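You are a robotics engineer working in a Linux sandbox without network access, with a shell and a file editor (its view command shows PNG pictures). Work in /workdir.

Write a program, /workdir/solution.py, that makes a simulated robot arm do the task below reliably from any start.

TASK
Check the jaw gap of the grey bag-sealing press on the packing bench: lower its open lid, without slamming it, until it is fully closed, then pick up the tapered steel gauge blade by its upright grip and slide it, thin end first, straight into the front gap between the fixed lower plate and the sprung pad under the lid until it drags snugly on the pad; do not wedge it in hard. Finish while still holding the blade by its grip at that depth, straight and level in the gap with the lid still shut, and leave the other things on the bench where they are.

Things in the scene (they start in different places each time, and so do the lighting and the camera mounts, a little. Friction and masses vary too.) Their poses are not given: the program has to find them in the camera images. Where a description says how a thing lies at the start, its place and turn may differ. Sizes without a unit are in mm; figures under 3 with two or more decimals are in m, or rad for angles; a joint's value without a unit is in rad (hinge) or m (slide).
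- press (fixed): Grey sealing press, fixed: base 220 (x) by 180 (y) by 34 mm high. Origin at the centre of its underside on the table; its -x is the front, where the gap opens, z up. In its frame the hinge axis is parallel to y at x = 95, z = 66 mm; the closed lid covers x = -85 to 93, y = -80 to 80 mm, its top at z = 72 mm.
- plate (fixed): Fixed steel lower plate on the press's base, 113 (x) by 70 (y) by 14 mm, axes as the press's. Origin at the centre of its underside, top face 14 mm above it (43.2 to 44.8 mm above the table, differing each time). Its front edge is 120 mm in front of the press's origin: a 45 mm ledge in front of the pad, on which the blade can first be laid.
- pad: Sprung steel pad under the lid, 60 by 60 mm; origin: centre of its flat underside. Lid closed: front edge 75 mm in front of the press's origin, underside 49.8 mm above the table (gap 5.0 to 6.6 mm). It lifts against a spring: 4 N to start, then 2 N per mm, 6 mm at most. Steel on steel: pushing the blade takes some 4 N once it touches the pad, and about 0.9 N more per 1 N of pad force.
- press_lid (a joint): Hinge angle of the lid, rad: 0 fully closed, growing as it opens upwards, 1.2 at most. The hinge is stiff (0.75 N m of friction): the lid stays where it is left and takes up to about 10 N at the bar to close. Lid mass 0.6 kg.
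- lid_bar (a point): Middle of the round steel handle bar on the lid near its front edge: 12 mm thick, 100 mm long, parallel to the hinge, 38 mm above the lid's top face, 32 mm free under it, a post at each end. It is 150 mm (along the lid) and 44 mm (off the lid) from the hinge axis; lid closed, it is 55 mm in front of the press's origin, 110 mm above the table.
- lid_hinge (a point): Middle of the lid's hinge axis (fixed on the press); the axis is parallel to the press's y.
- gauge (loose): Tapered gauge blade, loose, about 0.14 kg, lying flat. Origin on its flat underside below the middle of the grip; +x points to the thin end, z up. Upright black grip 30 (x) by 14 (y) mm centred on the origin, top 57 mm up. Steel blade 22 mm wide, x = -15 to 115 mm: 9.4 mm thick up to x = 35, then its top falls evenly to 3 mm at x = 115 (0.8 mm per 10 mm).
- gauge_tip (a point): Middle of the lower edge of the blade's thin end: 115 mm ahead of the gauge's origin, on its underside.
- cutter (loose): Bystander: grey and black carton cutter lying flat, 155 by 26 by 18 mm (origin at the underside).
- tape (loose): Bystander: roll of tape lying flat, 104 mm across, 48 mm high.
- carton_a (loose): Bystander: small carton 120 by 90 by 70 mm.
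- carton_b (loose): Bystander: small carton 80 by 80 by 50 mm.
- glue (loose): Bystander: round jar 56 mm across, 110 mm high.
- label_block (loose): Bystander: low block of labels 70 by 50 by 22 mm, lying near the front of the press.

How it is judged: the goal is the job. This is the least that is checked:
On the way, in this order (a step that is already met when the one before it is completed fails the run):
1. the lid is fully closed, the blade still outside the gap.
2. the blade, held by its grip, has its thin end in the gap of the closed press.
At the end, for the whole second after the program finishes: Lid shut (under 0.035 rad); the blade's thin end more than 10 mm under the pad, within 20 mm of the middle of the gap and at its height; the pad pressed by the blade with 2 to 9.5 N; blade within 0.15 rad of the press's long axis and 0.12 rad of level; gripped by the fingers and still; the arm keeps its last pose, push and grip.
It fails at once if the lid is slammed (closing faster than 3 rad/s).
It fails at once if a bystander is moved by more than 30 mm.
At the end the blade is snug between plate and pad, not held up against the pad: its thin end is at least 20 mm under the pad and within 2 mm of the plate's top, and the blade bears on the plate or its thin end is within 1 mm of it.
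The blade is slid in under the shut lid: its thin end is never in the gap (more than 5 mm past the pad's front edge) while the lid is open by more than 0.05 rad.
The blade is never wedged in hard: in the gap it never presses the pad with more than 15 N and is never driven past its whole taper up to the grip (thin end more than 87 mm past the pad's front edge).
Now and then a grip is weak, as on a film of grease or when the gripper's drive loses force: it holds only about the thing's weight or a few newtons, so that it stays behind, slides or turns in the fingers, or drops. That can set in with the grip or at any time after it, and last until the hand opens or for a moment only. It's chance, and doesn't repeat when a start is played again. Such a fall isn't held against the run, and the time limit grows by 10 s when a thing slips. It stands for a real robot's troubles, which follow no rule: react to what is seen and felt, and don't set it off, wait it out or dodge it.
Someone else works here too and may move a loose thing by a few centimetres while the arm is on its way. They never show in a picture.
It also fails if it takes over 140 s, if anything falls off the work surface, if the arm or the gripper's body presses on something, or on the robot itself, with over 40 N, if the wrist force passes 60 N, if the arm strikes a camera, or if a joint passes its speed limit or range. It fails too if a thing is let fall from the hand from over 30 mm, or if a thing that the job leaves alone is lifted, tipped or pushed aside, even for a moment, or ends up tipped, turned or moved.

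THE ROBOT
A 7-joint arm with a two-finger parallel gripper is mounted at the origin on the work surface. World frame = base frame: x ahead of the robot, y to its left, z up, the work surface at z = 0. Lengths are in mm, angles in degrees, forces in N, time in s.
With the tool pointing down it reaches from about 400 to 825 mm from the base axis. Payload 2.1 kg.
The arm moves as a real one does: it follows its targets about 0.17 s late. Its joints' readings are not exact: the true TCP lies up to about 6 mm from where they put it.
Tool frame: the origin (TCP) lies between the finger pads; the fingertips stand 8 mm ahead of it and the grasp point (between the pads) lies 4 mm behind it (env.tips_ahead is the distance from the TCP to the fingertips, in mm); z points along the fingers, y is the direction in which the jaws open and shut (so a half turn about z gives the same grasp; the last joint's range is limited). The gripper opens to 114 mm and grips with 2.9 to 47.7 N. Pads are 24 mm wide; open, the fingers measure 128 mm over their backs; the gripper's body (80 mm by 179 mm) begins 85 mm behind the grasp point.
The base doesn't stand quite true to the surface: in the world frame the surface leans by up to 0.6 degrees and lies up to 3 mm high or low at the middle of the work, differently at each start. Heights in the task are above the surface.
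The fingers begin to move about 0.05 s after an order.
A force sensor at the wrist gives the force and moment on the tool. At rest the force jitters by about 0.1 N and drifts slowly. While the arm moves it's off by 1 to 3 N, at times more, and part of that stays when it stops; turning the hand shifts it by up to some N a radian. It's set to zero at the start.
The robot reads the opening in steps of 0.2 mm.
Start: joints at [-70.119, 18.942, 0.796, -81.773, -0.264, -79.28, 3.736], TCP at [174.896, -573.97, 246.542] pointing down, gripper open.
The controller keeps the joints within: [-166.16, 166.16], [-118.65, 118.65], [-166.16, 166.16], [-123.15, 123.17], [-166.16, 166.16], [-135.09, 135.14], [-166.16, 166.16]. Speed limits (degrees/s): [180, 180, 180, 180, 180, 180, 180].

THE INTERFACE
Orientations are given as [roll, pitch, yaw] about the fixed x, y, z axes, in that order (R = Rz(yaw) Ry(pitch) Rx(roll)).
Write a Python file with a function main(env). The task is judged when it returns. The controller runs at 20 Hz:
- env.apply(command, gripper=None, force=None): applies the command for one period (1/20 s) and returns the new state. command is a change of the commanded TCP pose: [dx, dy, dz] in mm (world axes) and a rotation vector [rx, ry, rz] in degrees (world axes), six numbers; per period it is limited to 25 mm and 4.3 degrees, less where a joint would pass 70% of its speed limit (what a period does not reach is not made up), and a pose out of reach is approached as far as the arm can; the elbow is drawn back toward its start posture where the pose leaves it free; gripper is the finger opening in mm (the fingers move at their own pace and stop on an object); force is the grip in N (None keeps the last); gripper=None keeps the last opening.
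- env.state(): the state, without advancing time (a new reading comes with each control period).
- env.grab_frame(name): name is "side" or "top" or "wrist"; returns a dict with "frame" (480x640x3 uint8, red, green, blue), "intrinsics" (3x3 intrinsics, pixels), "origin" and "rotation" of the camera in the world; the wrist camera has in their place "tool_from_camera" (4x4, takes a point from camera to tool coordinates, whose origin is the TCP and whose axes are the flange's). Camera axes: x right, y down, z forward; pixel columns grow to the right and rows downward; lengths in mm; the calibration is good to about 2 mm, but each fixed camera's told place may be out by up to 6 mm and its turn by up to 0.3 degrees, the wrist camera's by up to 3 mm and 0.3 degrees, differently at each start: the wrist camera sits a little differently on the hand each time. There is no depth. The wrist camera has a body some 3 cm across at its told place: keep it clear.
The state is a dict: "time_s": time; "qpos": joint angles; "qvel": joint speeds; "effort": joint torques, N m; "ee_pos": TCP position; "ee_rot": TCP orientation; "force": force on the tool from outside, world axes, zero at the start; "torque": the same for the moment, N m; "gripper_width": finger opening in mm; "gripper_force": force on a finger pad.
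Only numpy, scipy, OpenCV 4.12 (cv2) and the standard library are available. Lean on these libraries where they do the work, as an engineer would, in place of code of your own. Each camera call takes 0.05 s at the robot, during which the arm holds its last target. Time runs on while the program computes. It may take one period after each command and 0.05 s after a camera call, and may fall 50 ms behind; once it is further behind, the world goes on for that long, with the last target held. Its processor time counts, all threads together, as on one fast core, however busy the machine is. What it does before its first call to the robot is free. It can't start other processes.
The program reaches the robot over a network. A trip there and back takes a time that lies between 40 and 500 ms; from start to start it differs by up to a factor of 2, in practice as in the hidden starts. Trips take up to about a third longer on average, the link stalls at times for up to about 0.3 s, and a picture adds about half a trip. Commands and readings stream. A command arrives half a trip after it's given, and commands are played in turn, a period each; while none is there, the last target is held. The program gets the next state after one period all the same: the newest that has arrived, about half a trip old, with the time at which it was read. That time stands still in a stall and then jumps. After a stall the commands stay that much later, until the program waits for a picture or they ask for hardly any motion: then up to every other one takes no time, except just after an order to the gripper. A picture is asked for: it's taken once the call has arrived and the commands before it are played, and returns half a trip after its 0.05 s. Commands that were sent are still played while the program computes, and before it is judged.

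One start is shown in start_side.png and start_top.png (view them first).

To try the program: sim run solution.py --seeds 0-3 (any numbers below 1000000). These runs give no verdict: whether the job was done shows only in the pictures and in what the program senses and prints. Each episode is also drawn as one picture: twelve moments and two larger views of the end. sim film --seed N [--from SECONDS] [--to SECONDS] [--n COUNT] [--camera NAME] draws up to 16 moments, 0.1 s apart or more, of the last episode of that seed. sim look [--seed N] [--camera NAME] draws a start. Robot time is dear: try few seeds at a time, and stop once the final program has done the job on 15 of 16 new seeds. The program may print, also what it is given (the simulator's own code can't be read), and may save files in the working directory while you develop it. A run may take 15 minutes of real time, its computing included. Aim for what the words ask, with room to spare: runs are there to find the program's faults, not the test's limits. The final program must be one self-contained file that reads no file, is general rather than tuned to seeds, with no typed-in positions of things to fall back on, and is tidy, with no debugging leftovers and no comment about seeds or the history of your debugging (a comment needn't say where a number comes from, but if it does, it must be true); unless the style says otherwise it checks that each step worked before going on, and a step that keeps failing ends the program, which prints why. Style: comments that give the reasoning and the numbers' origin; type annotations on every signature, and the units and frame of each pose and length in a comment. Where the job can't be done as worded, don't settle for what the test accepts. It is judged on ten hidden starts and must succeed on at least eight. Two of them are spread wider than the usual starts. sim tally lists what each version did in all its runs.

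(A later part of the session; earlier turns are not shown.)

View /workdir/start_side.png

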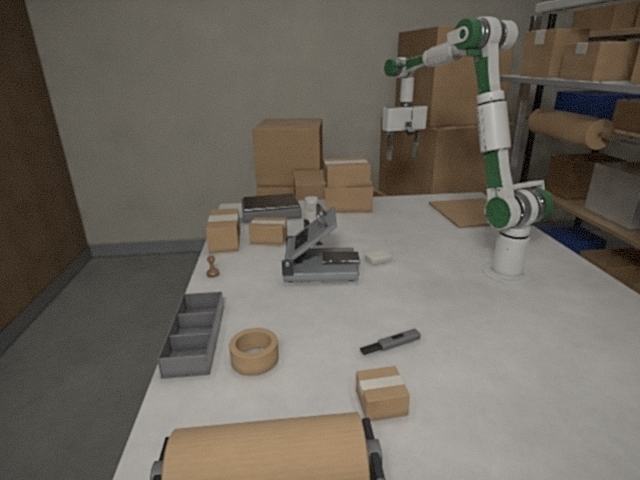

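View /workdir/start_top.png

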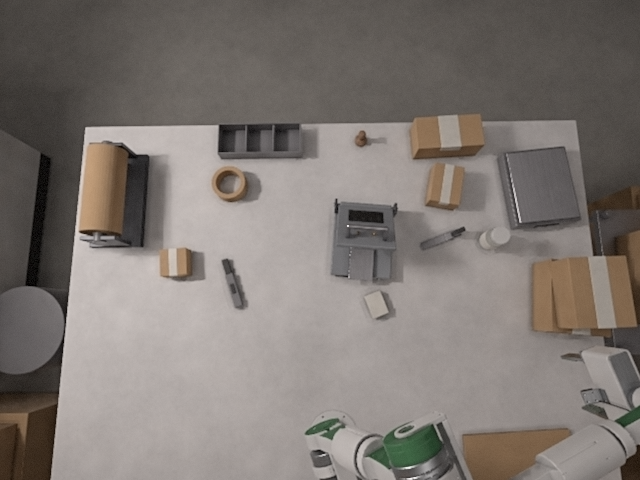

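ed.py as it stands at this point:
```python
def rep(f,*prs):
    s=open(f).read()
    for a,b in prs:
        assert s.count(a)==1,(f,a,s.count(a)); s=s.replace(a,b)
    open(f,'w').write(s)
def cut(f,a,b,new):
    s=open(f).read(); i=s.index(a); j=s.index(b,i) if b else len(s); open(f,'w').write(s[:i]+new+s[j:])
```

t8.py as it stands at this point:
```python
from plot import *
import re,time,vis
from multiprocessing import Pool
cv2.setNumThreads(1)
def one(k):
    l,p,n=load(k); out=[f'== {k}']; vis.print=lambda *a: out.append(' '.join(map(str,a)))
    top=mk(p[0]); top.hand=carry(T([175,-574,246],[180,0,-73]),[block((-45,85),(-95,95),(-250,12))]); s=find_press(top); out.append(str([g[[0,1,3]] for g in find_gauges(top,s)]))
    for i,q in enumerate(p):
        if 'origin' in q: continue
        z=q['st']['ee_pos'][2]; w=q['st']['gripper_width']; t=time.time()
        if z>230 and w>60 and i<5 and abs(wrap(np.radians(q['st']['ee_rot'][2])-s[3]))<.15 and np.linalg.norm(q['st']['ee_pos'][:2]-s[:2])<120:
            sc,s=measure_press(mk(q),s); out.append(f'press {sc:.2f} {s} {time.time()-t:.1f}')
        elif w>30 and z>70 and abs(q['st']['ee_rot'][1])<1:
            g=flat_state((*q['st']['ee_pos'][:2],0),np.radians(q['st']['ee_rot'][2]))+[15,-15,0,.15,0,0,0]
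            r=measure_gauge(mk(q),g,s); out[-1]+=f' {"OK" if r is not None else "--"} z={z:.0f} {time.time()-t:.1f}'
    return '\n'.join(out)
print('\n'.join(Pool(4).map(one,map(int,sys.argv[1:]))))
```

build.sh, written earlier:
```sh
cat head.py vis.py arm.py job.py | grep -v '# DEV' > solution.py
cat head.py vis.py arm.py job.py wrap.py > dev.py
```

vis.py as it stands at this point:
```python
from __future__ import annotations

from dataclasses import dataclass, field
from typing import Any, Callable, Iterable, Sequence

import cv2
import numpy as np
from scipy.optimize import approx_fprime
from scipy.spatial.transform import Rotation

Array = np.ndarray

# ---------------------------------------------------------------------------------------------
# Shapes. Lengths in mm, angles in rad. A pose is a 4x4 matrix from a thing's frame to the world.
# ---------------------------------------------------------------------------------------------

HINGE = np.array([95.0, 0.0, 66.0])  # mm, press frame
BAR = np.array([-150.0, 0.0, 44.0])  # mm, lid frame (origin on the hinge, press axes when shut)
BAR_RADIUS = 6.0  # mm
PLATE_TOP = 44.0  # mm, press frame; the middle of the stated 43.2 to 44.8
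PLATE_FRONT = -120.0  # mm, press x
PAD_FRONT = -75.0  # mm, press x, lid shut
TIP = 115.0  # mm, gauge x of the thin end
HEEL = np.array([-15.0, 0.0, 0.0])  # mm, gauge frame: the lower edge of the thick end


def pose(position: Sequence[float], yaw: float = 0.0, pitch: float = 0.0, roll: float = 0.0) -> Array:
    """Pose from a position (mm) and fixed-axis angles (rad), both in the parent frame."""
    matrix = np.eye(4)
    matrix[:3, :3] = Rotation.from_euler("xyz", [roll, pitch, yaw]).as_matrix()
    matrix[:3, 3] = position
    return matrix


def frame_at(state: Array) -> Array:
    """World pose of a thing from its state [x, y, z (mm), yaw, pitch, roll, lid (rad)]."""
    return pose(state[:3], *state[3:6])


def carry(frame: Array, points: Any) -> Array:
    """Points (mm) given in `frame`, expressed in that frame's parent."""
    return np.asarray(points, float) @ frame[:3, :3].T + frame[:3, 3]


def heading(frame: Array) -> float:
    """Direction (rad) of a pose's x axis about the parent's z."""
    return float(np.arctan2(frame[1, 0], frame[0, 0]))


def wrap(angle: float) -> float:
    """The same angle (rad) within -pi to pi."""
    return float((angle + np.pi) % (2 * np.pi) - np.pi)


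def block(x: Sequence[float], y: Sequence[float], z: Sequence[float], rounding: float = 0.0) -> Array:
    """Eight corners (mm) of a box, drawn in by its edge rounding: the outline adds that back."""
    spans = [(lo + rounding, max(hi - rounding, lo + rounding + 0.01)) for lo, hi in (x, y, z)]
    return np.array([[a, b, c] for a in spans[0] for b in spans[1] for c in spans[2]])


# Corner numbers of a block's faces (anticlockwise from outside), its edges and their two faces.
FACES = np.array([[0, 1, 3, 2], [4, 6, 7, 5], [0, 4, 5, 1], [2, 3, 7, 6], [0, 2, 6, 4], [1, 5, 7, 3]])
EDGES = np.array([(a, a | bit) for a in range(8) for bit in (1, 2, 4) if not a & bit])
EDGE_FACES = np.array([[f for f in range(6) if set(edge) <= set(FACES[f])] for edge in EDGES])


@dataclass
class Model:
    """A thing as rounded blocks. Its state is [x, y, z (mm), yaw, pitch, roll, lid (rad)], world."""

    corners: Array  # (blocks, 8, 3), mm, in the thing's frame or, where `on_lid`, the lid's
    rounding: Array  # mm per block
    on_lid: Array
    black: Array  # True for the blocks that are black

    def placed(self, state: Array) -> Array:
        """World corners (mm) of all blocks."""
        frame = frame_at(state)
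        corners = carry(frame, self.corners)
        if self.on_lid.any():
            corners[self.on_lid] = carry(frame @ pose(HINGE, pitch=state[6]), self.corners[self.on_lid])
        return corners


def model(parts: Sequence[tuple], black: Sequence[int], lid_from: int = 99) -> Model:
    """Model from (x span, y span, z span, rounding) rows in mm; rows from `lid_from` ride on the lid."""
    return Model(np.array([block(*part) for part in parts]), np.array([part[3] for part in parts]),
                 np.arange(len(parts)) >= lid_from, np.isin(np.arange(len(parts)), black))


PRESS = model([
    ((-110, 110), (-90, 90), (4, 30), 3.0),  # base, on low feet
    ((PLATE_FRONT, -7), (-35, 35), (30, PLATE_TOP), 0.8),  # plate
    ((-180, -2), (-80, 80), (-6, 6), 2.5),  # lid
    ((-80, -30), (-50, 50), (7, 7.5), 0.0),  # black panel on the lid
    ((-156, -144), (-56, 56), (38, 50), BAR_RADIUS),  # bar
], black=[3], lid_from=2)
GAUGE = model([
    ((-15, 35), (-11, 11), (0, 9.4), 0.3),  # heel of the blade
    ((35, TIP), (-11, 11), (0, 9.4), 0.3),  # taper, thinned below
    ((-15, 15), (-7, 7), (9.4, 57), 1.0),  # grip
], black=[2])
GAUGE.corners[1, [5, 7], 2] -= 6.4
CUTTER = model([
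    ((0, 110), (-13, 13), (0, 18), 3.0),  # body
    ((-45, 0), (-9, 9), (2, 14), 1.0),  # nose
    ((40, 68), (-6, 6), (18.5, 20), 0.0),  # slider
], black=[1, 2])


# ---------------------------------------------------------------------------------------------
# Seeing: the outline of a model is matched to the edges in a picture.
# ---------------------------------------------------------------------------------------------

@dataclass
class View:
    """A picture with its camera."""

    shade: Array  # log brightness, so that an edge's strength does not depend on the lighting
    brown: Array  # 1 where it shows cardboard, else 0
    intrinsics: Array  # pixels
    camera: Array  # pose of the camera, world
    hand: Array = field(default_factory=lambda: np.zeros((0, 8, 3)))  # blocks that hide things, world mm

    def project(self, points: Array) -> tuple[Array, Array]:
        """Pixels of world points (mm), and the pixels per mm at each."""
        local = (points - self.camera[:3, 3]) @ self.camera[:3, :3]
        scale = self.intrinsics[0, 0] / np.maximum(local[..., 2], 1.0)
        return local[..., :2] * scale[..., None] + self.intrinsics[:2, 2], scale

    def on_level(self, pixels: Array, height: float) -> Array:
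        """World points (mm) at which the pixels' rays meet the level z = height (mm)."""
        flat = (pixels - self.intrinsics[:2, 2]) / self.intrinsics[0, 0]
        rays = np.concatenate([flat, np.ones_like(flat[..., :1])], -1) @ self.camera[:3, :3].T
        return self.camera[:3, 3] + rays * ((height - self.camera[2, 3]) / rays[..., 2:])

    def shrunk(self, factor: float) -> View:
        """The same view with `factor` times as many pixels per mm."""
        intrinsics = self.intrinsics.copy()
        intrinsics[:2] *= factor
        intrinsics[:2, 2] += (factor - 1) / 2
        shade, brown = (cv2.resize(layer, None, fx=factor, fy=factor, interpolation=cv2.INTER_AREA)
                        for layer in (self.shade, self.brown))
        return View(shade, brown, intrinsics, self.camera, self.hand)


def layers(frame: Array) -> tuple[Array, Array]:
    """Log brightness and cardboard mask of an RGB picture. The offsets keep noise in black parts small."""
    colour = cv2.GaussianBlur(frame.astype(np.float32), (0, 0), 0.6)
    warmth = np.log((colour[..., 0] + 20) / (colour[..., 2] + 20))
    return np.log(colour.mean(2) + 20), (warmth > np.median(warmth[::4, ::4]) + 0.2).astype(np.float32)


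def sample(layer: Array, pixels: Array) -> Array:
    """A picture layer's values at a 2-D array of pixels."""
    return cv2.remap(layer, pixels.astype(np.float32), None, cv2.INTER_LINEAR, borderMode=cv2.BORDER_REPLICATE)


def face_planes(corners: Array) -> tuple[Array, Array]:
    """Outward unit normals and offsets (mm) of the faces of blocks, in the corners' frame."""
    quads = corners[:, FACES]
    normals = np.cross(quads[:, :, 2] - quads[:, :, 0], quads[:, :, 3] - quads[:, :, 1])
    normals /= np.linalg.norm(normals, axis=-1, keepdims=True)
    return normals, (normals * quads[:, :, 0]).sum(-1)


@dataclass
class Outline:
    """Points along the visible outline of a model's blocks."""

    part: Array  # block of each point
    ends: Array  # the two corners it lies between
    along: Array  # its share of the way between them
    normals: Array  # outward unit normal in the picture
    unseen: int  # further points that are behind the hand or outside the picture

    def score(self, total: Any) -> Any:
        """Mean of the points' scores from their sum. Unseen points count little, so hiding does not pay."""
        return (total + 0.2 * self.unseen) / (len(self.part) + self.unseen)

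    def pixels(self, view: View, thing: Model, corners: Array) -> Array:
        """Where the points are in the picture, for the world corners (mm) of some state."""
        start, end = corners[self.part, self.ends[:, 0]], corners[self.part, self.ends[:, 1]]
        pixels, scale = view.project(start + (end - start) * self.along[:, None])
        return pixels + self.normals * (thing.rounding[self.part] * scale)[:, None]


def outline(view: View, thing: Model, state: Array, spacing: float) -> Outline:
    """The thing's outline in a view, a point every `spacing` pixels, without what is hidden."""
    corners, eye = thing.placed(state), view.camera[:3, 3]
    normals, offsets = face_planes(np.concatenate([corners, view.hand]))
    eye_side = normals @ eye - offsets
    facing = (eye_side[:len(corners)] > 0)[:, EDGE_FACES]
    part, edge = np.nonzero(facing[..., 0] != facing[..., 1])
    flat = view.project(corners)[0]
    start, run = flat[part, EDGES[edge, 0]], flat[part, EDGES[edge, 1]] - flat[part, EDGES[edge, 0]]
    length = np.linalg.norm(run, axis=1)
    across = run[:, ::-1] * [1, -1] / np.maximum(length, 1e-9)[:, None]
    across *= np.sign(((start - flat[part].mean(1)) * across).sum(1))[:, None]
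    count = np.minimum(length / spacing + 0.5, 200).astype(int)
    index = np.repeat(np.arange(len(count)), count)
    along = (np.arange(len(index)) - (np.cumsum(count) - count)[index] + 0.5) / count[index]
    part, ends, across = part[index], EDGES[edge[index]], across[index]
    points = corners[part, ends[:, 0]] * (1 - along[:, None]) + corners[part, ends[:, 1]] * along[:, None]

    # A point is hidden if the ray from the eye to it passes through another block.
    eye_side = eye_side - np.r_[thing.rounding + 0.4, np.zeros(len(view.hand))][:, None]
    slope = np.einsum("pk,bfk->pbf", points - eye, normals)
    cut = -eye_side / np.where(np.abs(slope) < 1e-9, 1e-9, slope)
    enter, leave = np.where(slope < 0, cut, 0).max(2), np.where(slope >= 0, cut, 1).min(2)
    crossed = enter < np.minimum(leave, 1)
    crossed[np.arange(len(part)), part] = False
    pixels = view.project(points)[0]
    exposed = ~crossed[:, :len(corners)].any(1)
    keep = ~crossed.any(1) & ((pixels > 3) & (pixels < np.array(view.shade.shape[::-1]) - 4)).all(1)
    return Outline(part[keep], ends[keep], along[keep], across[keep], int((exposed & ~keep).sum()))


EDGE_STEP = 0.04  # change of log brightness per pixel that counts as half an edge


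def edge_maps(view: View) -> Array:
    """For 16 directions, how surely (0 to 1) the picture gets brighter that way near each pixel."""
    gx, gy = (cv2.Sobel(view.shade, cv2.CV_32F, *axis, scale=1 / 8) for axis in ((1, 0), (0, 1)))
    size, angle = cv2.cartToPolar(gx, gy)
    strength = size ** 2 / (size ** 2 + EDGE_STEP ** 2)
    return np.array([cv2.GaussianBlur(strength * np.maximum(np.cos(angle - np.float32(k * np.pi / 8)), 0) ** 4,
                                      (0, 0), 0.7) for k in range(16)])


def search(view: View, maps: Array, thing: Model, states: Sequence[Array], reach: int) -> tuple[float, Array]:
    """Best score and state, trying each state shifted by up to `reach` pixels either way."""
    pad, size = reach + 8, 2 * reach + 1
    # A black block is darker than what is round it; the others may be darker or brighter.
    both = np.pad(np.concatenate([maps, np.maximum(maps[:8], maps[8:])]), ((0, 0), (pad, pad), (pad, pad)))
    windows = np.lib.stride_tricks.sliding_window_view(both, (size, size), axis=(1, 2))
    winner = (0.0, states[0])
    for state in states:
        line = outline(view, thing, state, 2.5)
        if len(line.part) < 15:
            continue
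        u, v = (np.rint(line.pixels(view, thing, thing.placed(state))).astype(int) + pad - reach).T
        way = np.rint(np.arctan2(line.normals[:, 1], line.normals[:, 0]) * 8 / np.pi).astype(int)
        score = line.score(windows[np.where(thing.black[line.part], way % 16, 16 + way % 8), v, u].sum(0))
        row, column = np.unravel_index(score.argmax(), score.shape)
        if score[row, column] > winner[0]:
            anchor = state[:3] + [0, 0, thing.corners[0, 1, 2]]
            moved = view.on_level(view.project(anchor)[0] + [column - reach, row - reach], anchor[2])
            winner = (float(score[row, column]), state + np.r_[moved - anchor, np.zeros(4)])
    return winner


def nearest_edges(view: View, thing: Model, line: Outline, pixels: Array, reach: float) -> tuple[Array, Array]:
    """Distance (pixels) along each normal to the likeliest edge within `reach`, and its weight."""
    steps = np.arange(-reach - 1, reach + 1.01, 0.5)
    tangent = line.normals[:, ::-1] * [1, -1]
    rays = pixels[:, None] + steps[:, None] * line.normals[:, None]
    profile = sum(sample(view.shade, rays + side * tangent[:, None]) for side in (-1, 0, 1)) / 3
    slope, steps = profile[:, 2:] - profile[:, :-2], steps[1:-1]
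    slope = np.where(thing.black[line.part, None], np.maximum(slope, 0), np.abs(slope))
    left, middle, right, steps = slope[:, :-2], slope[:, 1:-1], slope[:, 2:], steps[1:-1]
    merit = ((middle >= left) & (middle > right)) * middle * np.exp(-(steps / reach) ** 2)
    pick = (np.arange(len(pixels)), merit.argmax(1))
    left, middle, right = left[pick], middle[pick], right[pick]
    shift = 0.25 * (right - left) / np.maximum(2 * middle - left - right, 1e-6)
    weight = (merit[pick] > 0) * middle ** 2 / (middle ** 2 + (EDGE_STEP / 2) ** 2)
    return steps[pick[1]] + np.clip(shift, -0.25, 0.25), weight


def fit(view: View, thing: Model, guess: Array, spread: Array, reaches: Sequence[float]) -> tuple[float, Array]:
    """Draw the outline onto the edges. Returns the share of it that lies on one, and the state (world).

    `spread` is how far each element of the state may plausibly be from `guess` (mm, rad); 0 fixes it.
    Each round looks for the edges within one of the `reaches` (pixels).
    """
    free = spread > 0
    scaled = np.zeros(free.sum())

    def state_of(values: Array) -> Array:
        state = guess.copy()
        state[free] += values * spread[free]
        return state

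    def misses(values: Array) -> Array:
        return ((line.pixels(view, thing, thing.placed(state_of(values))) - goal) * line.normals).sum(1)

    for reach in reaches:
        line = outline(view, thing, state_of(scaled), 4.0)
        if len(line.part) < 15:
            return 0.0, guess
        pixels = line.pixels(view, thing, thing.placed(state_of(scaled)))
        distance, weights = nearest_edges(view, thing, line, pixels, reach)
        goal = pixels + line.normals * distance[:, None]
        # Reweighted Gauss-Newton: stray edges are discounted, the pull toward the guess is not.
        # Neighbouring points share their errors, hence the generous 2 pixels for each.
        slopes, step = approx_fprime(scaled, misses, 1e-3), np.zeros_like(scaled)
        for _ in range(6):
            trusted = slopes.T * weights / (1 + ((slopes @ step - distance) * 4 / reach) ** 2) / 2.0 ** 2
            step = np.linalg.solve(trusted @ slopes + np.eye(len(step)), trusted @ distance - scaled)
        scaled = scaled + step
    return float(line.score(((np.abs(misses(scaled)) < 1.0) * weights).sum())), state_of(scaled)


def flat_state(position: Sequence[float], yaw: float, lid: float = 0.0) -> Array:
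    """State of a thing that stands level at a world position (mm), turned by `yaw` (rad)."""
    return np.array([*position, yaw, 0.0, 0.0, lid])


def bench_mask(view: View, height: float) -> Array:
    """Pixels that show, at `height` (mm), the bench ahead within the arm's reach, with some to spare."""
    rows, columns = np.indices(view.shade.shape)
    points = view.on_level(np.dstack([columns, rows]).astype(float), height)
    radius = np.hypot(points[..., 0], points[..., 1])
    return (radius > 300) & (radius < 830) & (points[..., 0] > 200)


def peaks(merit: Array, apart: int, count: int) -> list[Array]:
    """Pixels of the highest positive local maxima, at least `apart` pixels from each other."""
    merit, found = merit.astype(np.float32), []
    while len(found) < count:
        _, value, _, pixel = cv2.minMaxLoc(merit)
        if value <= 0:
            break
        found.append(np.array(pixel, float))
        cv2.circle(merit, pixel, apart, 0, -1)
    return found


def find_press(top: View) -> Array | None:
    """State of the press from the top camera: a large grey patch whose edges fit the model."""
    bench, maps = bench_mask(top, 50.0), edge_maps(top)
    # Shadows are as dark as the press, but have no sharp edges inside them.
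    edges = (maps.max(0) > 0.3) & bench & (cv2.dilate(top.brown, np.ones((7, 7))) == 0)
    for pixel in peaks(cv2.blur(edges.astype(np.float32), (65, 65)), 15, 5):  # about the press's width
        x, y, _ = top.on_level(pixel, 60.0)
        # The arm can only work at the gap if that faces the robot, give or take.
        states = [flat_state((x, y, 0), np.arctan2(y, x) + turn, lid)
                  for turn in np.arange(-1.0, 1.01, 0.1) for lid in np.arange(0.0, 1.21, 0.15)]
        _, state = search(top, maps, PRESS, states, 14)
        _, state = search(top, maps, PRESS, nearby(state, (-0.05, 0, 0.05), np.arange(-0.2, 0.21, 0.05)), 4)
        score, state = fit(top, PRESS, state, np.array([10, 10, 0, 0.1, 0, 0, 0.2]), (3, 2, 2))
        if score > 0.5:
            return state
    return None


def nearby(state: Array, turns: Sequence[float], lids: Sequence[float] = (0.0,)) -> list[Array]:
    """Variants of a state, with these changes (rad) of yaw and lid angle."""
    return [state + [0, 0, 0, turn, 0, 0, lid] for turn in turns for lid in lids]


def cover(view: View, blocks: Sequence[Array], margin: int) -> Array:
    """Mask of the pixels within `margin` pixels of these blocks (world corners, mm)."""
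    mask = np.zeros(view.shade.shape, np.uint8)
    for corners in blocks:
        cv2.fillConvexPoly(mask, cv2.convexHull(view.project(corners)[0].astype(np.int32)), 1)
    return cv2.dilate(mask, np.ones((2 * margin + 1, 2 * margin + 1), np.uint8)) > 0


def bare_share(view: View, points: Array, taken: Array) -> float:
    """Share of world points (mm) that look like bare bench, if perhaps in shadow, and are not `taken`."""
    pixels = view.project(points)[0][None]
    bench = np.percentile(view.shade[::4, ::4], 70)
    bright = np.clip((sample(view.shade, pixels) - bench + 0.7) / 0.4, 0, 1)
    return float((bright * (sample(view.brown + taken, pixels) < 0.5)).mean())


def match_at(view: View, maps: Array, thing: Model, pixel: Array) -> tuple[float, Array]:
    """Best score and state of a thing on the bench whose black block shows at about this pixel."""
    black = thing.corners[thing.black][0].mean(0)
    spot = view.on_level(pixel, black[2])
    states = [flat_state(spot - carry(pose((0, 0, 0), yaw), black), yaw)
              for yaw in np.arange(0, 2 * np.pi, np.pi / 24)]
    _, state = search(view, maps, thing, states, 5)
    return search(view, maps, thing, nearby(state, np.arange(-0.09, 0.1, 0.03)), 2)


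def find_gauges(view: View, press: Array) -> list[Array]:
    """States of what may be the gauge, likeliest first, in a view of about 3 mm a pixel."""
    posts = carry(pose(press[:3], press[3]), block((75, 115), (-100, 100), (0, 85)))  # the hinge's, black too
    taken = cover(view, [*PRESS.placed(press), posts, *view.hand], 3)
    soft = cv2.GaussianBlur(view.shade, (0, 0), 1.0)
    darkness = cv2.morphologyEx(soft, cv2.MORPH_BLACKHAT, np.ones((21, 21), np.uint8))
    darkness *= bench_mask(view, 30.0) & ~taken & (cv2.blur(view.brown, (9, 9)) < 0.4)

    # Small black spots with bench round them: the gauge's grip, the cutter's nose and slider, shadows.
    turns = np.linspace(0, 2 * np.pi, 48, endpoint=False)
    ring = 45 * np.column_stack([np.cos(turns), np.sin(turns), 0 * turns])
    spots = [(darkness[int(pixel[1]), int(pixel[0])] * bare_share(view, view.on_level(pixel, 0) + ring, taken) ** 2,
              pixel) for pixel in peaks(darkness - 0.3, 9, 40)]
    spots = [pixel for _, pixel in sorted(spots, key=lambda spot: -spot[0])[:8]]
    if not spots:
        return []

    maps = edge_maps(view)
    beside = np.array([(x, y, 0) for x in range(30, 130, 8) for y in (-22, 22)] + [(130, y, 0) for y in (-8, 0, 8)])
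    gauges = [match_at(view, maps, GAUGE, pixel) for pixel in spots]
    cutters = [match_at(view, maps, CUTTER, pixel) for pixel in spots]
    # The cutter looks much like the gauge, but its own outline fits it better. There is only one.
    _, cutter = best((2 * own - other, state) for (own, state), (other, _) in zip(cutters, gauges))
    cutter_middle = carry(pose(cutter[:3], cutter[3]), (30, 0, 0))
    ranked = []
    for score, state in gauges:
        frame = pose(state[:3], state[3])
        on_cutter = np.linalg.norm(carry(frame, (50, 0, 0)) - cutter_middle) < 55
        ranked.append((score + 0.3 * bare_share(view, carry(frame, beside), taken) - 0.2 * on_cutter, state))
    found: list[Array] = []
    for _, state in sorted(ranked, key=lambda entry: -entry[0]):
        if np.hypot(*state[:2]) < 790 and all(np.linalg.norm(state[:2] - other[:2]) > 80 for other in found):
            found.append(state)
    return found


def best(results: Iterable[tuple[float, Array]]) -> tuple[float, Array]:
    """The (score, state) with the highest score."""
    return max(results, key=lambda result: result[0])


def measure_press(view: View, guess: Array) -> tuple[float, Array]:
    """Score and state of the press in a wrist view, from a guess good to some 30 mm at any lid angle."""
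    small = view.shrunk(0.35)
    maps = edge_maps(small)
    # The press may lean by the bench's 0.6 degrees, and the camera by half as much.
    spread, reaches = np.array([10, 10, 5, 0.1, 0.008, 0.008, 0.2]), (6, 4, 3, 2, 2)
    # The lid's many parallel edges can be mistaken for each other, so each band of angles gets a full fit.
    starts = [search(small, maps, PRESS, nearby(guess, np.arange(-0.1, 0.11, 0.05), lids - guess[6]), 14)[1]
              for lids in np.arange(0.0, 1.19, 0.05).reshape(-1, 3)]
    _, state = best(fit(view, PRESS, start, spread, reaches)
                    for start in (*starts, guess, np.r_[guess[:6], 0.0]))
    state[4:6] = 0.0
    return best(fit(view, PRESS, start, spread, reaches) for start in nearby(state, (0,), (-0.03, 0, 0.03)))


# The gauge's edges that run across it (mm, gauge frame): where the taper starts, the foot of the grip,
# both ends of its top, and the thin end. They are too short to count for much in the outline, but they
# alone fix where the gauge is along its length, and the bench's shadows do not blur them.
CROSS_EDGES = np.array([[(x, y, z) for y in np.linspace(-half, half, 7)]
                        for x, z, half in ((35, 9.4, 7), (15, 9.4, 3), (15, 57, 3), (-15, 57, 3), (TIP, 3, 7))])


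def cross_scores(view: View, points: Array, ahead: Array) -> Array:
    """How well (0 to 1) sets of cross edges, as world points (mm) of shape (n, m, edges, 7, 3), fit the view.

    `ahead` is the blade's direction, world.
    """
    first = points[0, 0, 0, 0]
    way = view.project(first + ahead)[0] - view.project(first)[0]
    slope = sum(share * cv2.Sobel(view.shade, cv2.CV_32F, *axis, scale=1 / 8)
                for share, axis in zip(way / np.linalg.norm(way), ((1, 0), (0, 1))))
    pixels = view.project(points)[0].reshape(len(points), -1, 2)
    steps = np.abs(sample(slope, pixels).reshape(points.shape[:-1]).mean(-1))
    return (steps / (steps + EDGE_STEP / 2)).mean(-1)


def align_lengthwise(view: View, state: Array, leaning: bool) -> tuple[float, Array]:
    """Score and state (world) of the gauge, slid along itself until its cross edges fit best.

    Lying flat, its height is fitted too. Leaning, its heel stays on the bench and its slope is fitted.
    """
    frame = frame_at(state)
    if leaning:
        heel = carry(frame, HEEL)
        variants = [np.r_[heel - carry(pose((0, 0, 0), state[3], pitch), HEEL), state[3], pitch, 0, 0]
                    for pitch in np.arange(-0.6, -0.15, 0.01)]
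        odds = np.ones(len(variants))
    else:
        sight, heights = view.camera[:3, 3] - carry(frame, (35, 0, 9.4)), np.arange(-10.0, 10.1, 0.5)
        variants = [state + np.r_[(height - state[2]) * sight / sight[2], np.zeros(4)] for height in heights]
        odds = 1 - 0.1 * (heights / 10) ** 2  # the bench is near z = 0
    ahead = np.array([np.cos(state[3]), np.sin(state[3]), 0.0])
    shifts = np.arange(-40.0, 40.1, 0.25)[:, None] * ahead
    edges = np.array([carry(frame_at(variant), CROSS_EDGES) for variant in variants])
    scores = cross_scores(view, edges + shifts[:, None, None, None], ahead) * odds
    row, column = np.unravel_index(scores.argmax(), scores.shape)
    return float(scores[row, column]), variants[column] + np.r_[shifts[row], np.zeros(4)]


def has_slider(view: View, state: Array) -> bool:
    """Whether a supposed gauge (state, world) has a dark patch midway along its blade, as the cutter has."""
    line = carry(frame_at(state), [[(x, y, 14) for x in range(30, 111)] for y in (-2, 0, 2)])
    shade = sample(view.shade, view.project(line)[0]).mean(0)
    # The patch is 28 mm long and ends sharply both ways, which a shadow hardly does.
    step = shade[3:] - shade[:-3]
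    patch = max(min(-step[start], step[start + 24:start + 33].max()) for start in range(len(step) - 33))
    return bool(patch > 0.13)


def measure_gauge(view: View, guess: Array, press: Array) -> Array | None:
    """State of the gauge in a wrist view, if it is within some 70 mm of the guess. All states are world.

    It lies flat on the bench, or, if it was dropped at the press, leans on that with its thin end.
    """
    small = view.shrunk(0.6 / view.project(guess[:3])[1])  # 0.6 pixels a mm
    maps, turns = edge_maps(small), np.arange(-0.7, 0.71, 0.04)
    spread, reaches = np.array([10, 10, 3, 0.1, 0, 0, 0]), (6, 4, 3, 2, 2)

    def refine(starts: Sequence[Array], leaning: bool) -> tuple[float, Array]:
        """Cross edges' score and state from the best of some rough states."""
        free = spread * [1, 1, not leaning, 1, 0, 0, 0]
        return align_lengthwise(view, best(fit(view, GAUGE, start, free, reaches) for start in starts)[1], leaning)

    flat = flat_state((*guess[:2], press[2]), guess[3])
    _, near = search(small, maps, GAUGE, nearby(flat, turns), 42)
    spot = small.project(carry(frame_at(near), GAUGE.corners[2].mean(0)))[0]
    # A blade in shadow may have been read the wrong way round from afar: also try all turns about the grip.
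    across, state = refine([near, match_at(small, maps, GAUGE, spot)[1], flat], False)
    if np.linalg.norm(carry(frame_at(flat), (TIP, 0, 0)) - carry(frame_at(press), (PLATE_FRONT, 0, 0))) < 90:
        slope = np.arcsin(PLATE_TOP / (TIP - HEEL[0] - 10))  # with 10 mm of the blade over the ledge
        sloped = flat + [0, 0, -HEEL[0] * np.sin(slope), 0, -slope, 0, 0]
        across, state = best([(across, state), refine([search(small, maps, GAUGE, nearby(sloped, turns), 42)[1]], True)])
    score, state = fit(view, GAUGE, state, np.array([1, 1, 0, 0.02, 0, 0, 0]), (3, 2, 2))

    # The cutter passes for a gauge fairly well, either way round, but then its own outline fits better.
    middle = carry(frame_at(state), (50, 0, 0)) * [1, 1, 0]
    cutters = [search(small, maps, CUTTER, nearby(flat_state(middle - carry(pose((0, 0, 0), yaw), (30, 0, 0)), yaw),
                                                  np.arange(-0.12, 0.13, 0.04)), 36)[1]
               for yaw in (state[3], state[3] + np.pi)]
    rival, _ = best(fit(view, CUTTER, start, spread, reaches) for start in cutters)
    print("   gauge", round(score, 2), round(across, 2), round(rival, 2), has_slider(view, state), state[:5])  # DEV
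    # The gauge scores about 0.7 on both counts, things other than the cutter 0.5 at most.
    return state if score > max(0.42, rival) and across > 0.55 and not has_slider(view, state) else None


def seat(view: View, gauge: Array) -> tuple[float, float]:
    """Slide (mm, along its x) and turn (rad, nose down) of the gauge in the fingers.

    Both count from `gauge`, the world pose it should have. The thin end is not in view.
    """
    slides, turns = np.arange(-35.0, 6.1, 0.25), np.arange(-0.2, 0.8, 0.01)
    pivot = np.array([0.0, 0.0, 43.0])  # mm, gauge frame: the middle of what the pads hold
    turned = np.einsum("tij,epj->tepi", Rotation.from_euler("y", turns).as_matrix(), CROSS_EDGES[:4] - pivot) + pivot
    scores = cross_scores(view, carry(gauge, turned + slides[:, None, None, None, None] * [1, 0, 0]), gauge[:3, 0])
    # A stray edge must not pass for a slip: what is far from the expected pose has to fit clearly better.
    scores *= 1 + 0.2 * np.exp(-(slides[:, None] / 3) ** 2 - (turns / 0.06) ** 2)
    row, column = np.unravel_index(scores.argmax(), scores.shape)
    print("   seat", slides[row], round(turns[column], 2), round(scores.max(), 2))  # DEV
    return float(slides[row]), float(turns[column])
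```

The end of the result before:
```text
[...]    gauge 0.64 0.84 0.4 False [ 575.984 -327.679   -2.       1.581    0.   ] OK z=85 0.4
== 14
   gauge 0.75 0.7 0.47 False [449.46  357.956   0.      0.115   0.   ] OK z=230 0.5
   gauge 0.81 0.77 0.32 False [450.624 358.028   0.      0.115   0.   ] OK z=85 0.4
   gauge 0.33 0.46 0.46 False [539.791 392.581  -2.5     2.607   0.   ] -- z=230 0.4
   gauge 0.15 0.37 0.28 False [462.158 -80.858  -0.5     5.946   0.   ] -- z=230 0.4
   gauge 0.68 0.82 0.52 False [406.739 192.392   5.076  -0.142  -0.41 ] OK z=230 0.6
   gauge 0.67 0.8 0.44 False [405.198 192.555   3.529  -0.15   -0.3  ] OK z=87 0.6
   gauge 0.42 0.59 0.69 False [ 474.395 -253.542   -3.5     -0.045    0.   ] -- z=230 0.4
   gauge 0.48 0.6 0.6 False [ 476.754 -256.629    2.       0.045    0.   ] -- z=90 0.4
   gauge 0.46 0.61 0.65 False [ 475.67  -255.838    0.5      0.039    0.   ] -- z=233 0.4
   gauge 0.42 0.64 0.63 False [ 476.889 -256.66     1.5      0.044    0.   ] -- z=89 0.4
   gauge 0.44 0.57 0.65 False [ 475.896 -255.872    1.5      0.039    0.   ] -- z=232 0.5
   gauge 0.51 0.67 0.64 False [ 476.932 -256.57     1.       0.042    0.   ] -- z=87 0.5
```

```bash
cd /workdir; python3 - <<'E'
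from ed import *
cut('vis.py','def align_lengthwise','def has_slider','''def align_lengthwise(view: View, variants: Sequence[Array]) -> tuple[float, Array]:
    """Score and state (world) of the gauge: the variant, slid along itself, whose cross edges fit best."""
    ahead = np.array([np.cos(variants[0][3]), np.sin(variants[0][3]), 0.0])
    shifts = np.arange(-40.0, 40.1, 0.25)[:, None] * ahead
    edges = np.array([carry(frame_at(variant), CROSS_EDGES) for variant in variants])
    scores = cross_scores(view, edges + shifts[:, None, None, None], ahead)
    scores *= [1 - 0.1 * (carry(frame_at(variant), HEEL)[2] / 10) ** 2 for variant in variants]  # bench at z = 0
    row, column = np.unravel_index(scores.argmax(), scores.shape)
    return float(scores[row, column]), variants[column] + np.r_[shifts[row], np.zeros(4)]


def heights_of(view: View, state: Array) -> list[Array]:
    """Variants of a flat gauge's state (world) along the line of sight, the bench up to 10 mm high or low."""
    sight = view.camera[:3, 3] - carry(frame_at(state), (35, 0, 9.4))
    return [state + np.r_[(height - state[2]) * sight / sight[2], np.zeros(4)] for height in np.arange(-10, 10.1, 0.5)]


def propped(state: Array, press: Array) -> Array:
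    """The gauge's state with its heel kept on the bench and its blade resting on the ledge. All world."""
    heel = np.r_[carry(frame_at(state), HEEL)[:2], press[2]]
    run = (PLATE_FRONT - carry(np.linalg.inv(frame_at(press)), heel)[0]) / np.cos(state[3] - press[3])
    pitch = -np.arctan2(PLATE_TOP, np.clip(run, 80.0, 125.0))  # the 130 mm blade reaches no further
    return np.r_[heel - carry(pose((0, 0, 0), state[3], pitch), HEEL), state[3], pitch, 0, 0]


''')
cut('vis.py','    def refine(starts','    score, state = fit(view, GAUGE, state, np.array([1, 1','''    flat = flat_state((*guess[:2], press[2]), guess[3])
    _, near = search(small, maps, GAUGE, nearby(flat, turns), 42)
    # A blade in shadow may have been read the wrong way round from afar: also try all turns about the grip.
    _, turned = match_at(small, maps, GAUGE, small.project(carry(frame_at(near), GAUGE.corners[2].mean(0)))[0])
    _, state = best(fit(view, GAUGE, start, spread, reaches) for start in (near, turned, flat))
    across, state = align_lengthwise(view, heights_of(view, state))
    if np.linalg.norm(carry(frame_at(flat), (TIP, 0, 0)) - carry(frame_at(press), (PLATE_FRONT, 0, 0))) < 90:
        _, leaning = search(small, maps, GAUGE, nearby(propped(flat, press), turns), 42)
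        for _ in range(2):  # the slope follows from the place, and the place is seen through the slope
            _, leaning = fit(view, GAUGE, propped(leaning, press), spread * [1, 1, 0, 1, 0, 0, 0], reaches)
            merit, leaning = align_lengthwise(view, [propped(leaning, press)])
        across, state = best([(across, state), (merit, propped(leaning, press))])
''')
rep('vis.py',("(6, 4, 3, 2, 2)\n\n    flat =","(6, 4, 3, 2, 2)\n    flat ="),("leans on that with its thin end","leans on the ledge"))
E
OMP_NUM_THREADS=1 python3 t8.py 14 12 11| grep 'gauge\|=='
sh build.sh
mk(){ cat dev.py fault.py > $1; echo "TRIG,DELAY,LAST,DROP=$2" >> $1; }
mk f2.py "'blade is on the ledge',0.5,0.6,True"; mk f3.py "'holding the gauge',2.6,0.5,True"
sim run f2.py --seeds 6; sim run f3.py --seeds 5
```

```text
== 14
   gauge 0.75 0.7 0.47 False [449.46  357.956   0.      0.115   0.   ] OK z=230 0.8
   gauge 0.81 0.77 0.32 False [450.624 358.028   0.      0.115   0.   ] OK z=85 0.4
   gauge 0.33 0.46 0.46 False [539.791 392.581  -2.5     2.607   0.   ] -- z=230 0.4
   gauge 0.15 0.37 0.28 False [462.158 -80.858  -0.5     5.946   0.   ] -- z=230 0.4
   gauge 0.7 0.76 0.53 False [404.794 192.624   4.253  -0.147  -0.351] OK z=230 0.5
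   gauge 0.63 0.76 0.44 False [405.986 192.543   4.315  -0.147  -0.355] OK z=87 0.5
   gauge 0.42 0.59 0.69 False [ 474.395 -253.542   -3.5     -0.045    0.   ] -- z=230 0.4
   gauge 0.48 0.6 0.6 False [ 476.754 -256.629    2.       0.045    0.   ] -- z=90 0.4
   gauge 0.46 0.61 0.65 False [ 475.67  -255.838    0.5      0.039    0.   ] -- z=233 0.4
   gauge 0.42 0.64 0.63 False [ 476.889 -256.66     1.5      0.044    0.   ] -- z=89 0.4
   gauge 0.44 0.57 0.65 False [ 475.896 -255.872    1.5      0.039    0.   ] -- z=232 0.4
   gauge 0.51 0.67 0.64 False [ 476.932 -256.57     1.       0.042    0.   ] -- z=87 0.4
== 12
   gauge 0.71 0.7 0.54 False [497.232 275.048  -1.5     4.366   0.   ] OK z=230 0.8
   gauge 0.67 0.8 0.4 False [497.291 274.842  -1.      4.368   0.   ] OK z=85 0.5
   gauge 0.77 0.64 0.48 False [525.343 185.464  -1.     -1.641   0.   ] OK z=233 0.6
   gauge 0.8 0.83 0.36 False [525.77  185.888  -1.     -1.643   0.   ] OK z=85 0.8
== 11
   gauge 0.64 0.72 0.54 False [ 575.307 -328.016    0.5      1.592    0.   ] OK z=230 0.7
   gauge 0.16 0.37 0.26 False [423.551  39.716   4.      0.39    0.   ] -- z=230 0.6
   gauge 0.58 0.46 0.48 True [464.116 270.957  -4.      2.877   0.   ] -- z=230 0.5
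   gauge 0.69 0.79 0.53 False [ 575.019 -327.942   -1.       1.583    0.   ] OK z=230 0.4
   gauge 0.67 0.76 0.37 False [ 575.917 -327.732   -3.       1.584    0.   ] OK z=84 0.3
   gauge 0.63 0.82 0.36 False [ 576.117 -327.673   -2.       1.584    0.   ] OK z=83 0.5
seed 6: ran (79.75 s, 2.32 s of it while the program computed)
  peaks (forces smoothed over 0.04 s; joint_speed as a share of its limit): {'wrist_N': 54.51, 'joint_speed': 0.4}
  printed:
       press 0.71 [579.436  33.353   2.297  -0.088   0.009   0.003   0.735]
      9.3 s  press at [579.0, 33.0, 2.0] mm, lid at 0.735 rad
       stop 0.4 11.475556865945386
       press 0.68 [579.856  33.195   5.96   -0.088   0.008  -0.005  -0.016]
     23.5 s  press at [580.0, 33.0, 6.0] mm, lid at -0.016 rad
       gauge 0.62 0.62 0.46 False [613.37  335.493   4.5     3.184   0.   ]
       gauge 0.6 0.71 0.38 False [614.533 336.757   3.5     3.186   0.   ]
       seat -1.0 0.01 0.96
       seat -1.0 0.01 0.96
     36.9 s  holding the gauge
       seat -1.0 -0.01 0.95
       touch -3.98
       seat -1.0 -0.01 0.96
     54.4 s  the blade is on the ledge
       level 0.0416
       end [-44.472   6.005  27.548] 44.563929238327475
       seat 2.0 0.04 0.76
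     74.9 s  slipped: 3 mm under the pad, which drags by 0.3 N and presses with about 17.1 N
     74.9 s  the press would not hold the blade for a new grip; starting again with the gauge
     78.1 s  giving up: the hand ran into something
    log 15
seed 6 drawn, picture: /workdir/pics/film_24_6.png
1 run
seed 5: ran (96.44 s, 2.89 s of it while the program computed)
  peaks (forces smoothed over 0.04 s; joint_speed as a share of its limit): {'wrist_N': 15.92, 'joint_speed': 0.24}
  printed:
       press 0.74 [628.196 157.419  -0.491  -0.145   0.003   0.003   0.517]
      8.5 s  press at [628.0, 157.0, -0.0] mm, lid at 0.517 rad
       stop 1.3 11.432531327168117
       press 0.62 [628.481 157.717  -0.811  -0.147   0.001  -0.002  -0.017]
     21.3 s  press at [628.0, 158.0, -1.0] mm, lid at -0.017 rad
       gauge 0.76 0.7 0.44 False [449.365 357.984  -0.      0.115   0.   ]
       gauge 0.79 0.8 0.37 False [450.524 357.981   0.      0.115   0.   ]
       seat 0.25 0.01 0.99
       seat 0.25 0.01 0.99
     31.9 s  holding the gauge
       seat -15.5 0.63 0.58
     35.5 s  the gauge slipped in the fingers; starting again with the gauge
       gauge 0.83 0.83 0.48 False [396.703 194.992   0.5     6.123   0.   ]
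       gauge 0.72 0.84 0.47 False [396.325 194.505  -2.      6.124   0.   ]
       seat 0.0 0.02 1.02
       seat 6.0 0.67 0.77
     47.8 s  the gauge slipped in the fingers; starting again with the gauge
       gauge 0.74 0.83 0.51 False [398.393 196.639   1.      6.12    0.   ]
       gauge 0.77 0.84 0.39 False [397.868 196.445  -2.      6.121   0.   ]
       seat 0.25 0.01 1.02
       seat 0.25 0.01 1.03
     62.0 s  holding the gauge
       seat 0.25 0.01 1.02
       touch -1.77
       seat 0.25 0.0 1.01
     74.1 s  the blade is on the ledge
       level -0.0026
       onset 35.0
       end [-3.455  0.28   1.136] 0.5490613858679182
       seat 0.25 0.01 1.01
     94.8 s  snug: 46 mm under the pad, which drags by 2.6 N and presses with about 5.2 N
    log 16
seed 5 drawn, picture: /workdir/pics/film_25_5.png
1 run
```

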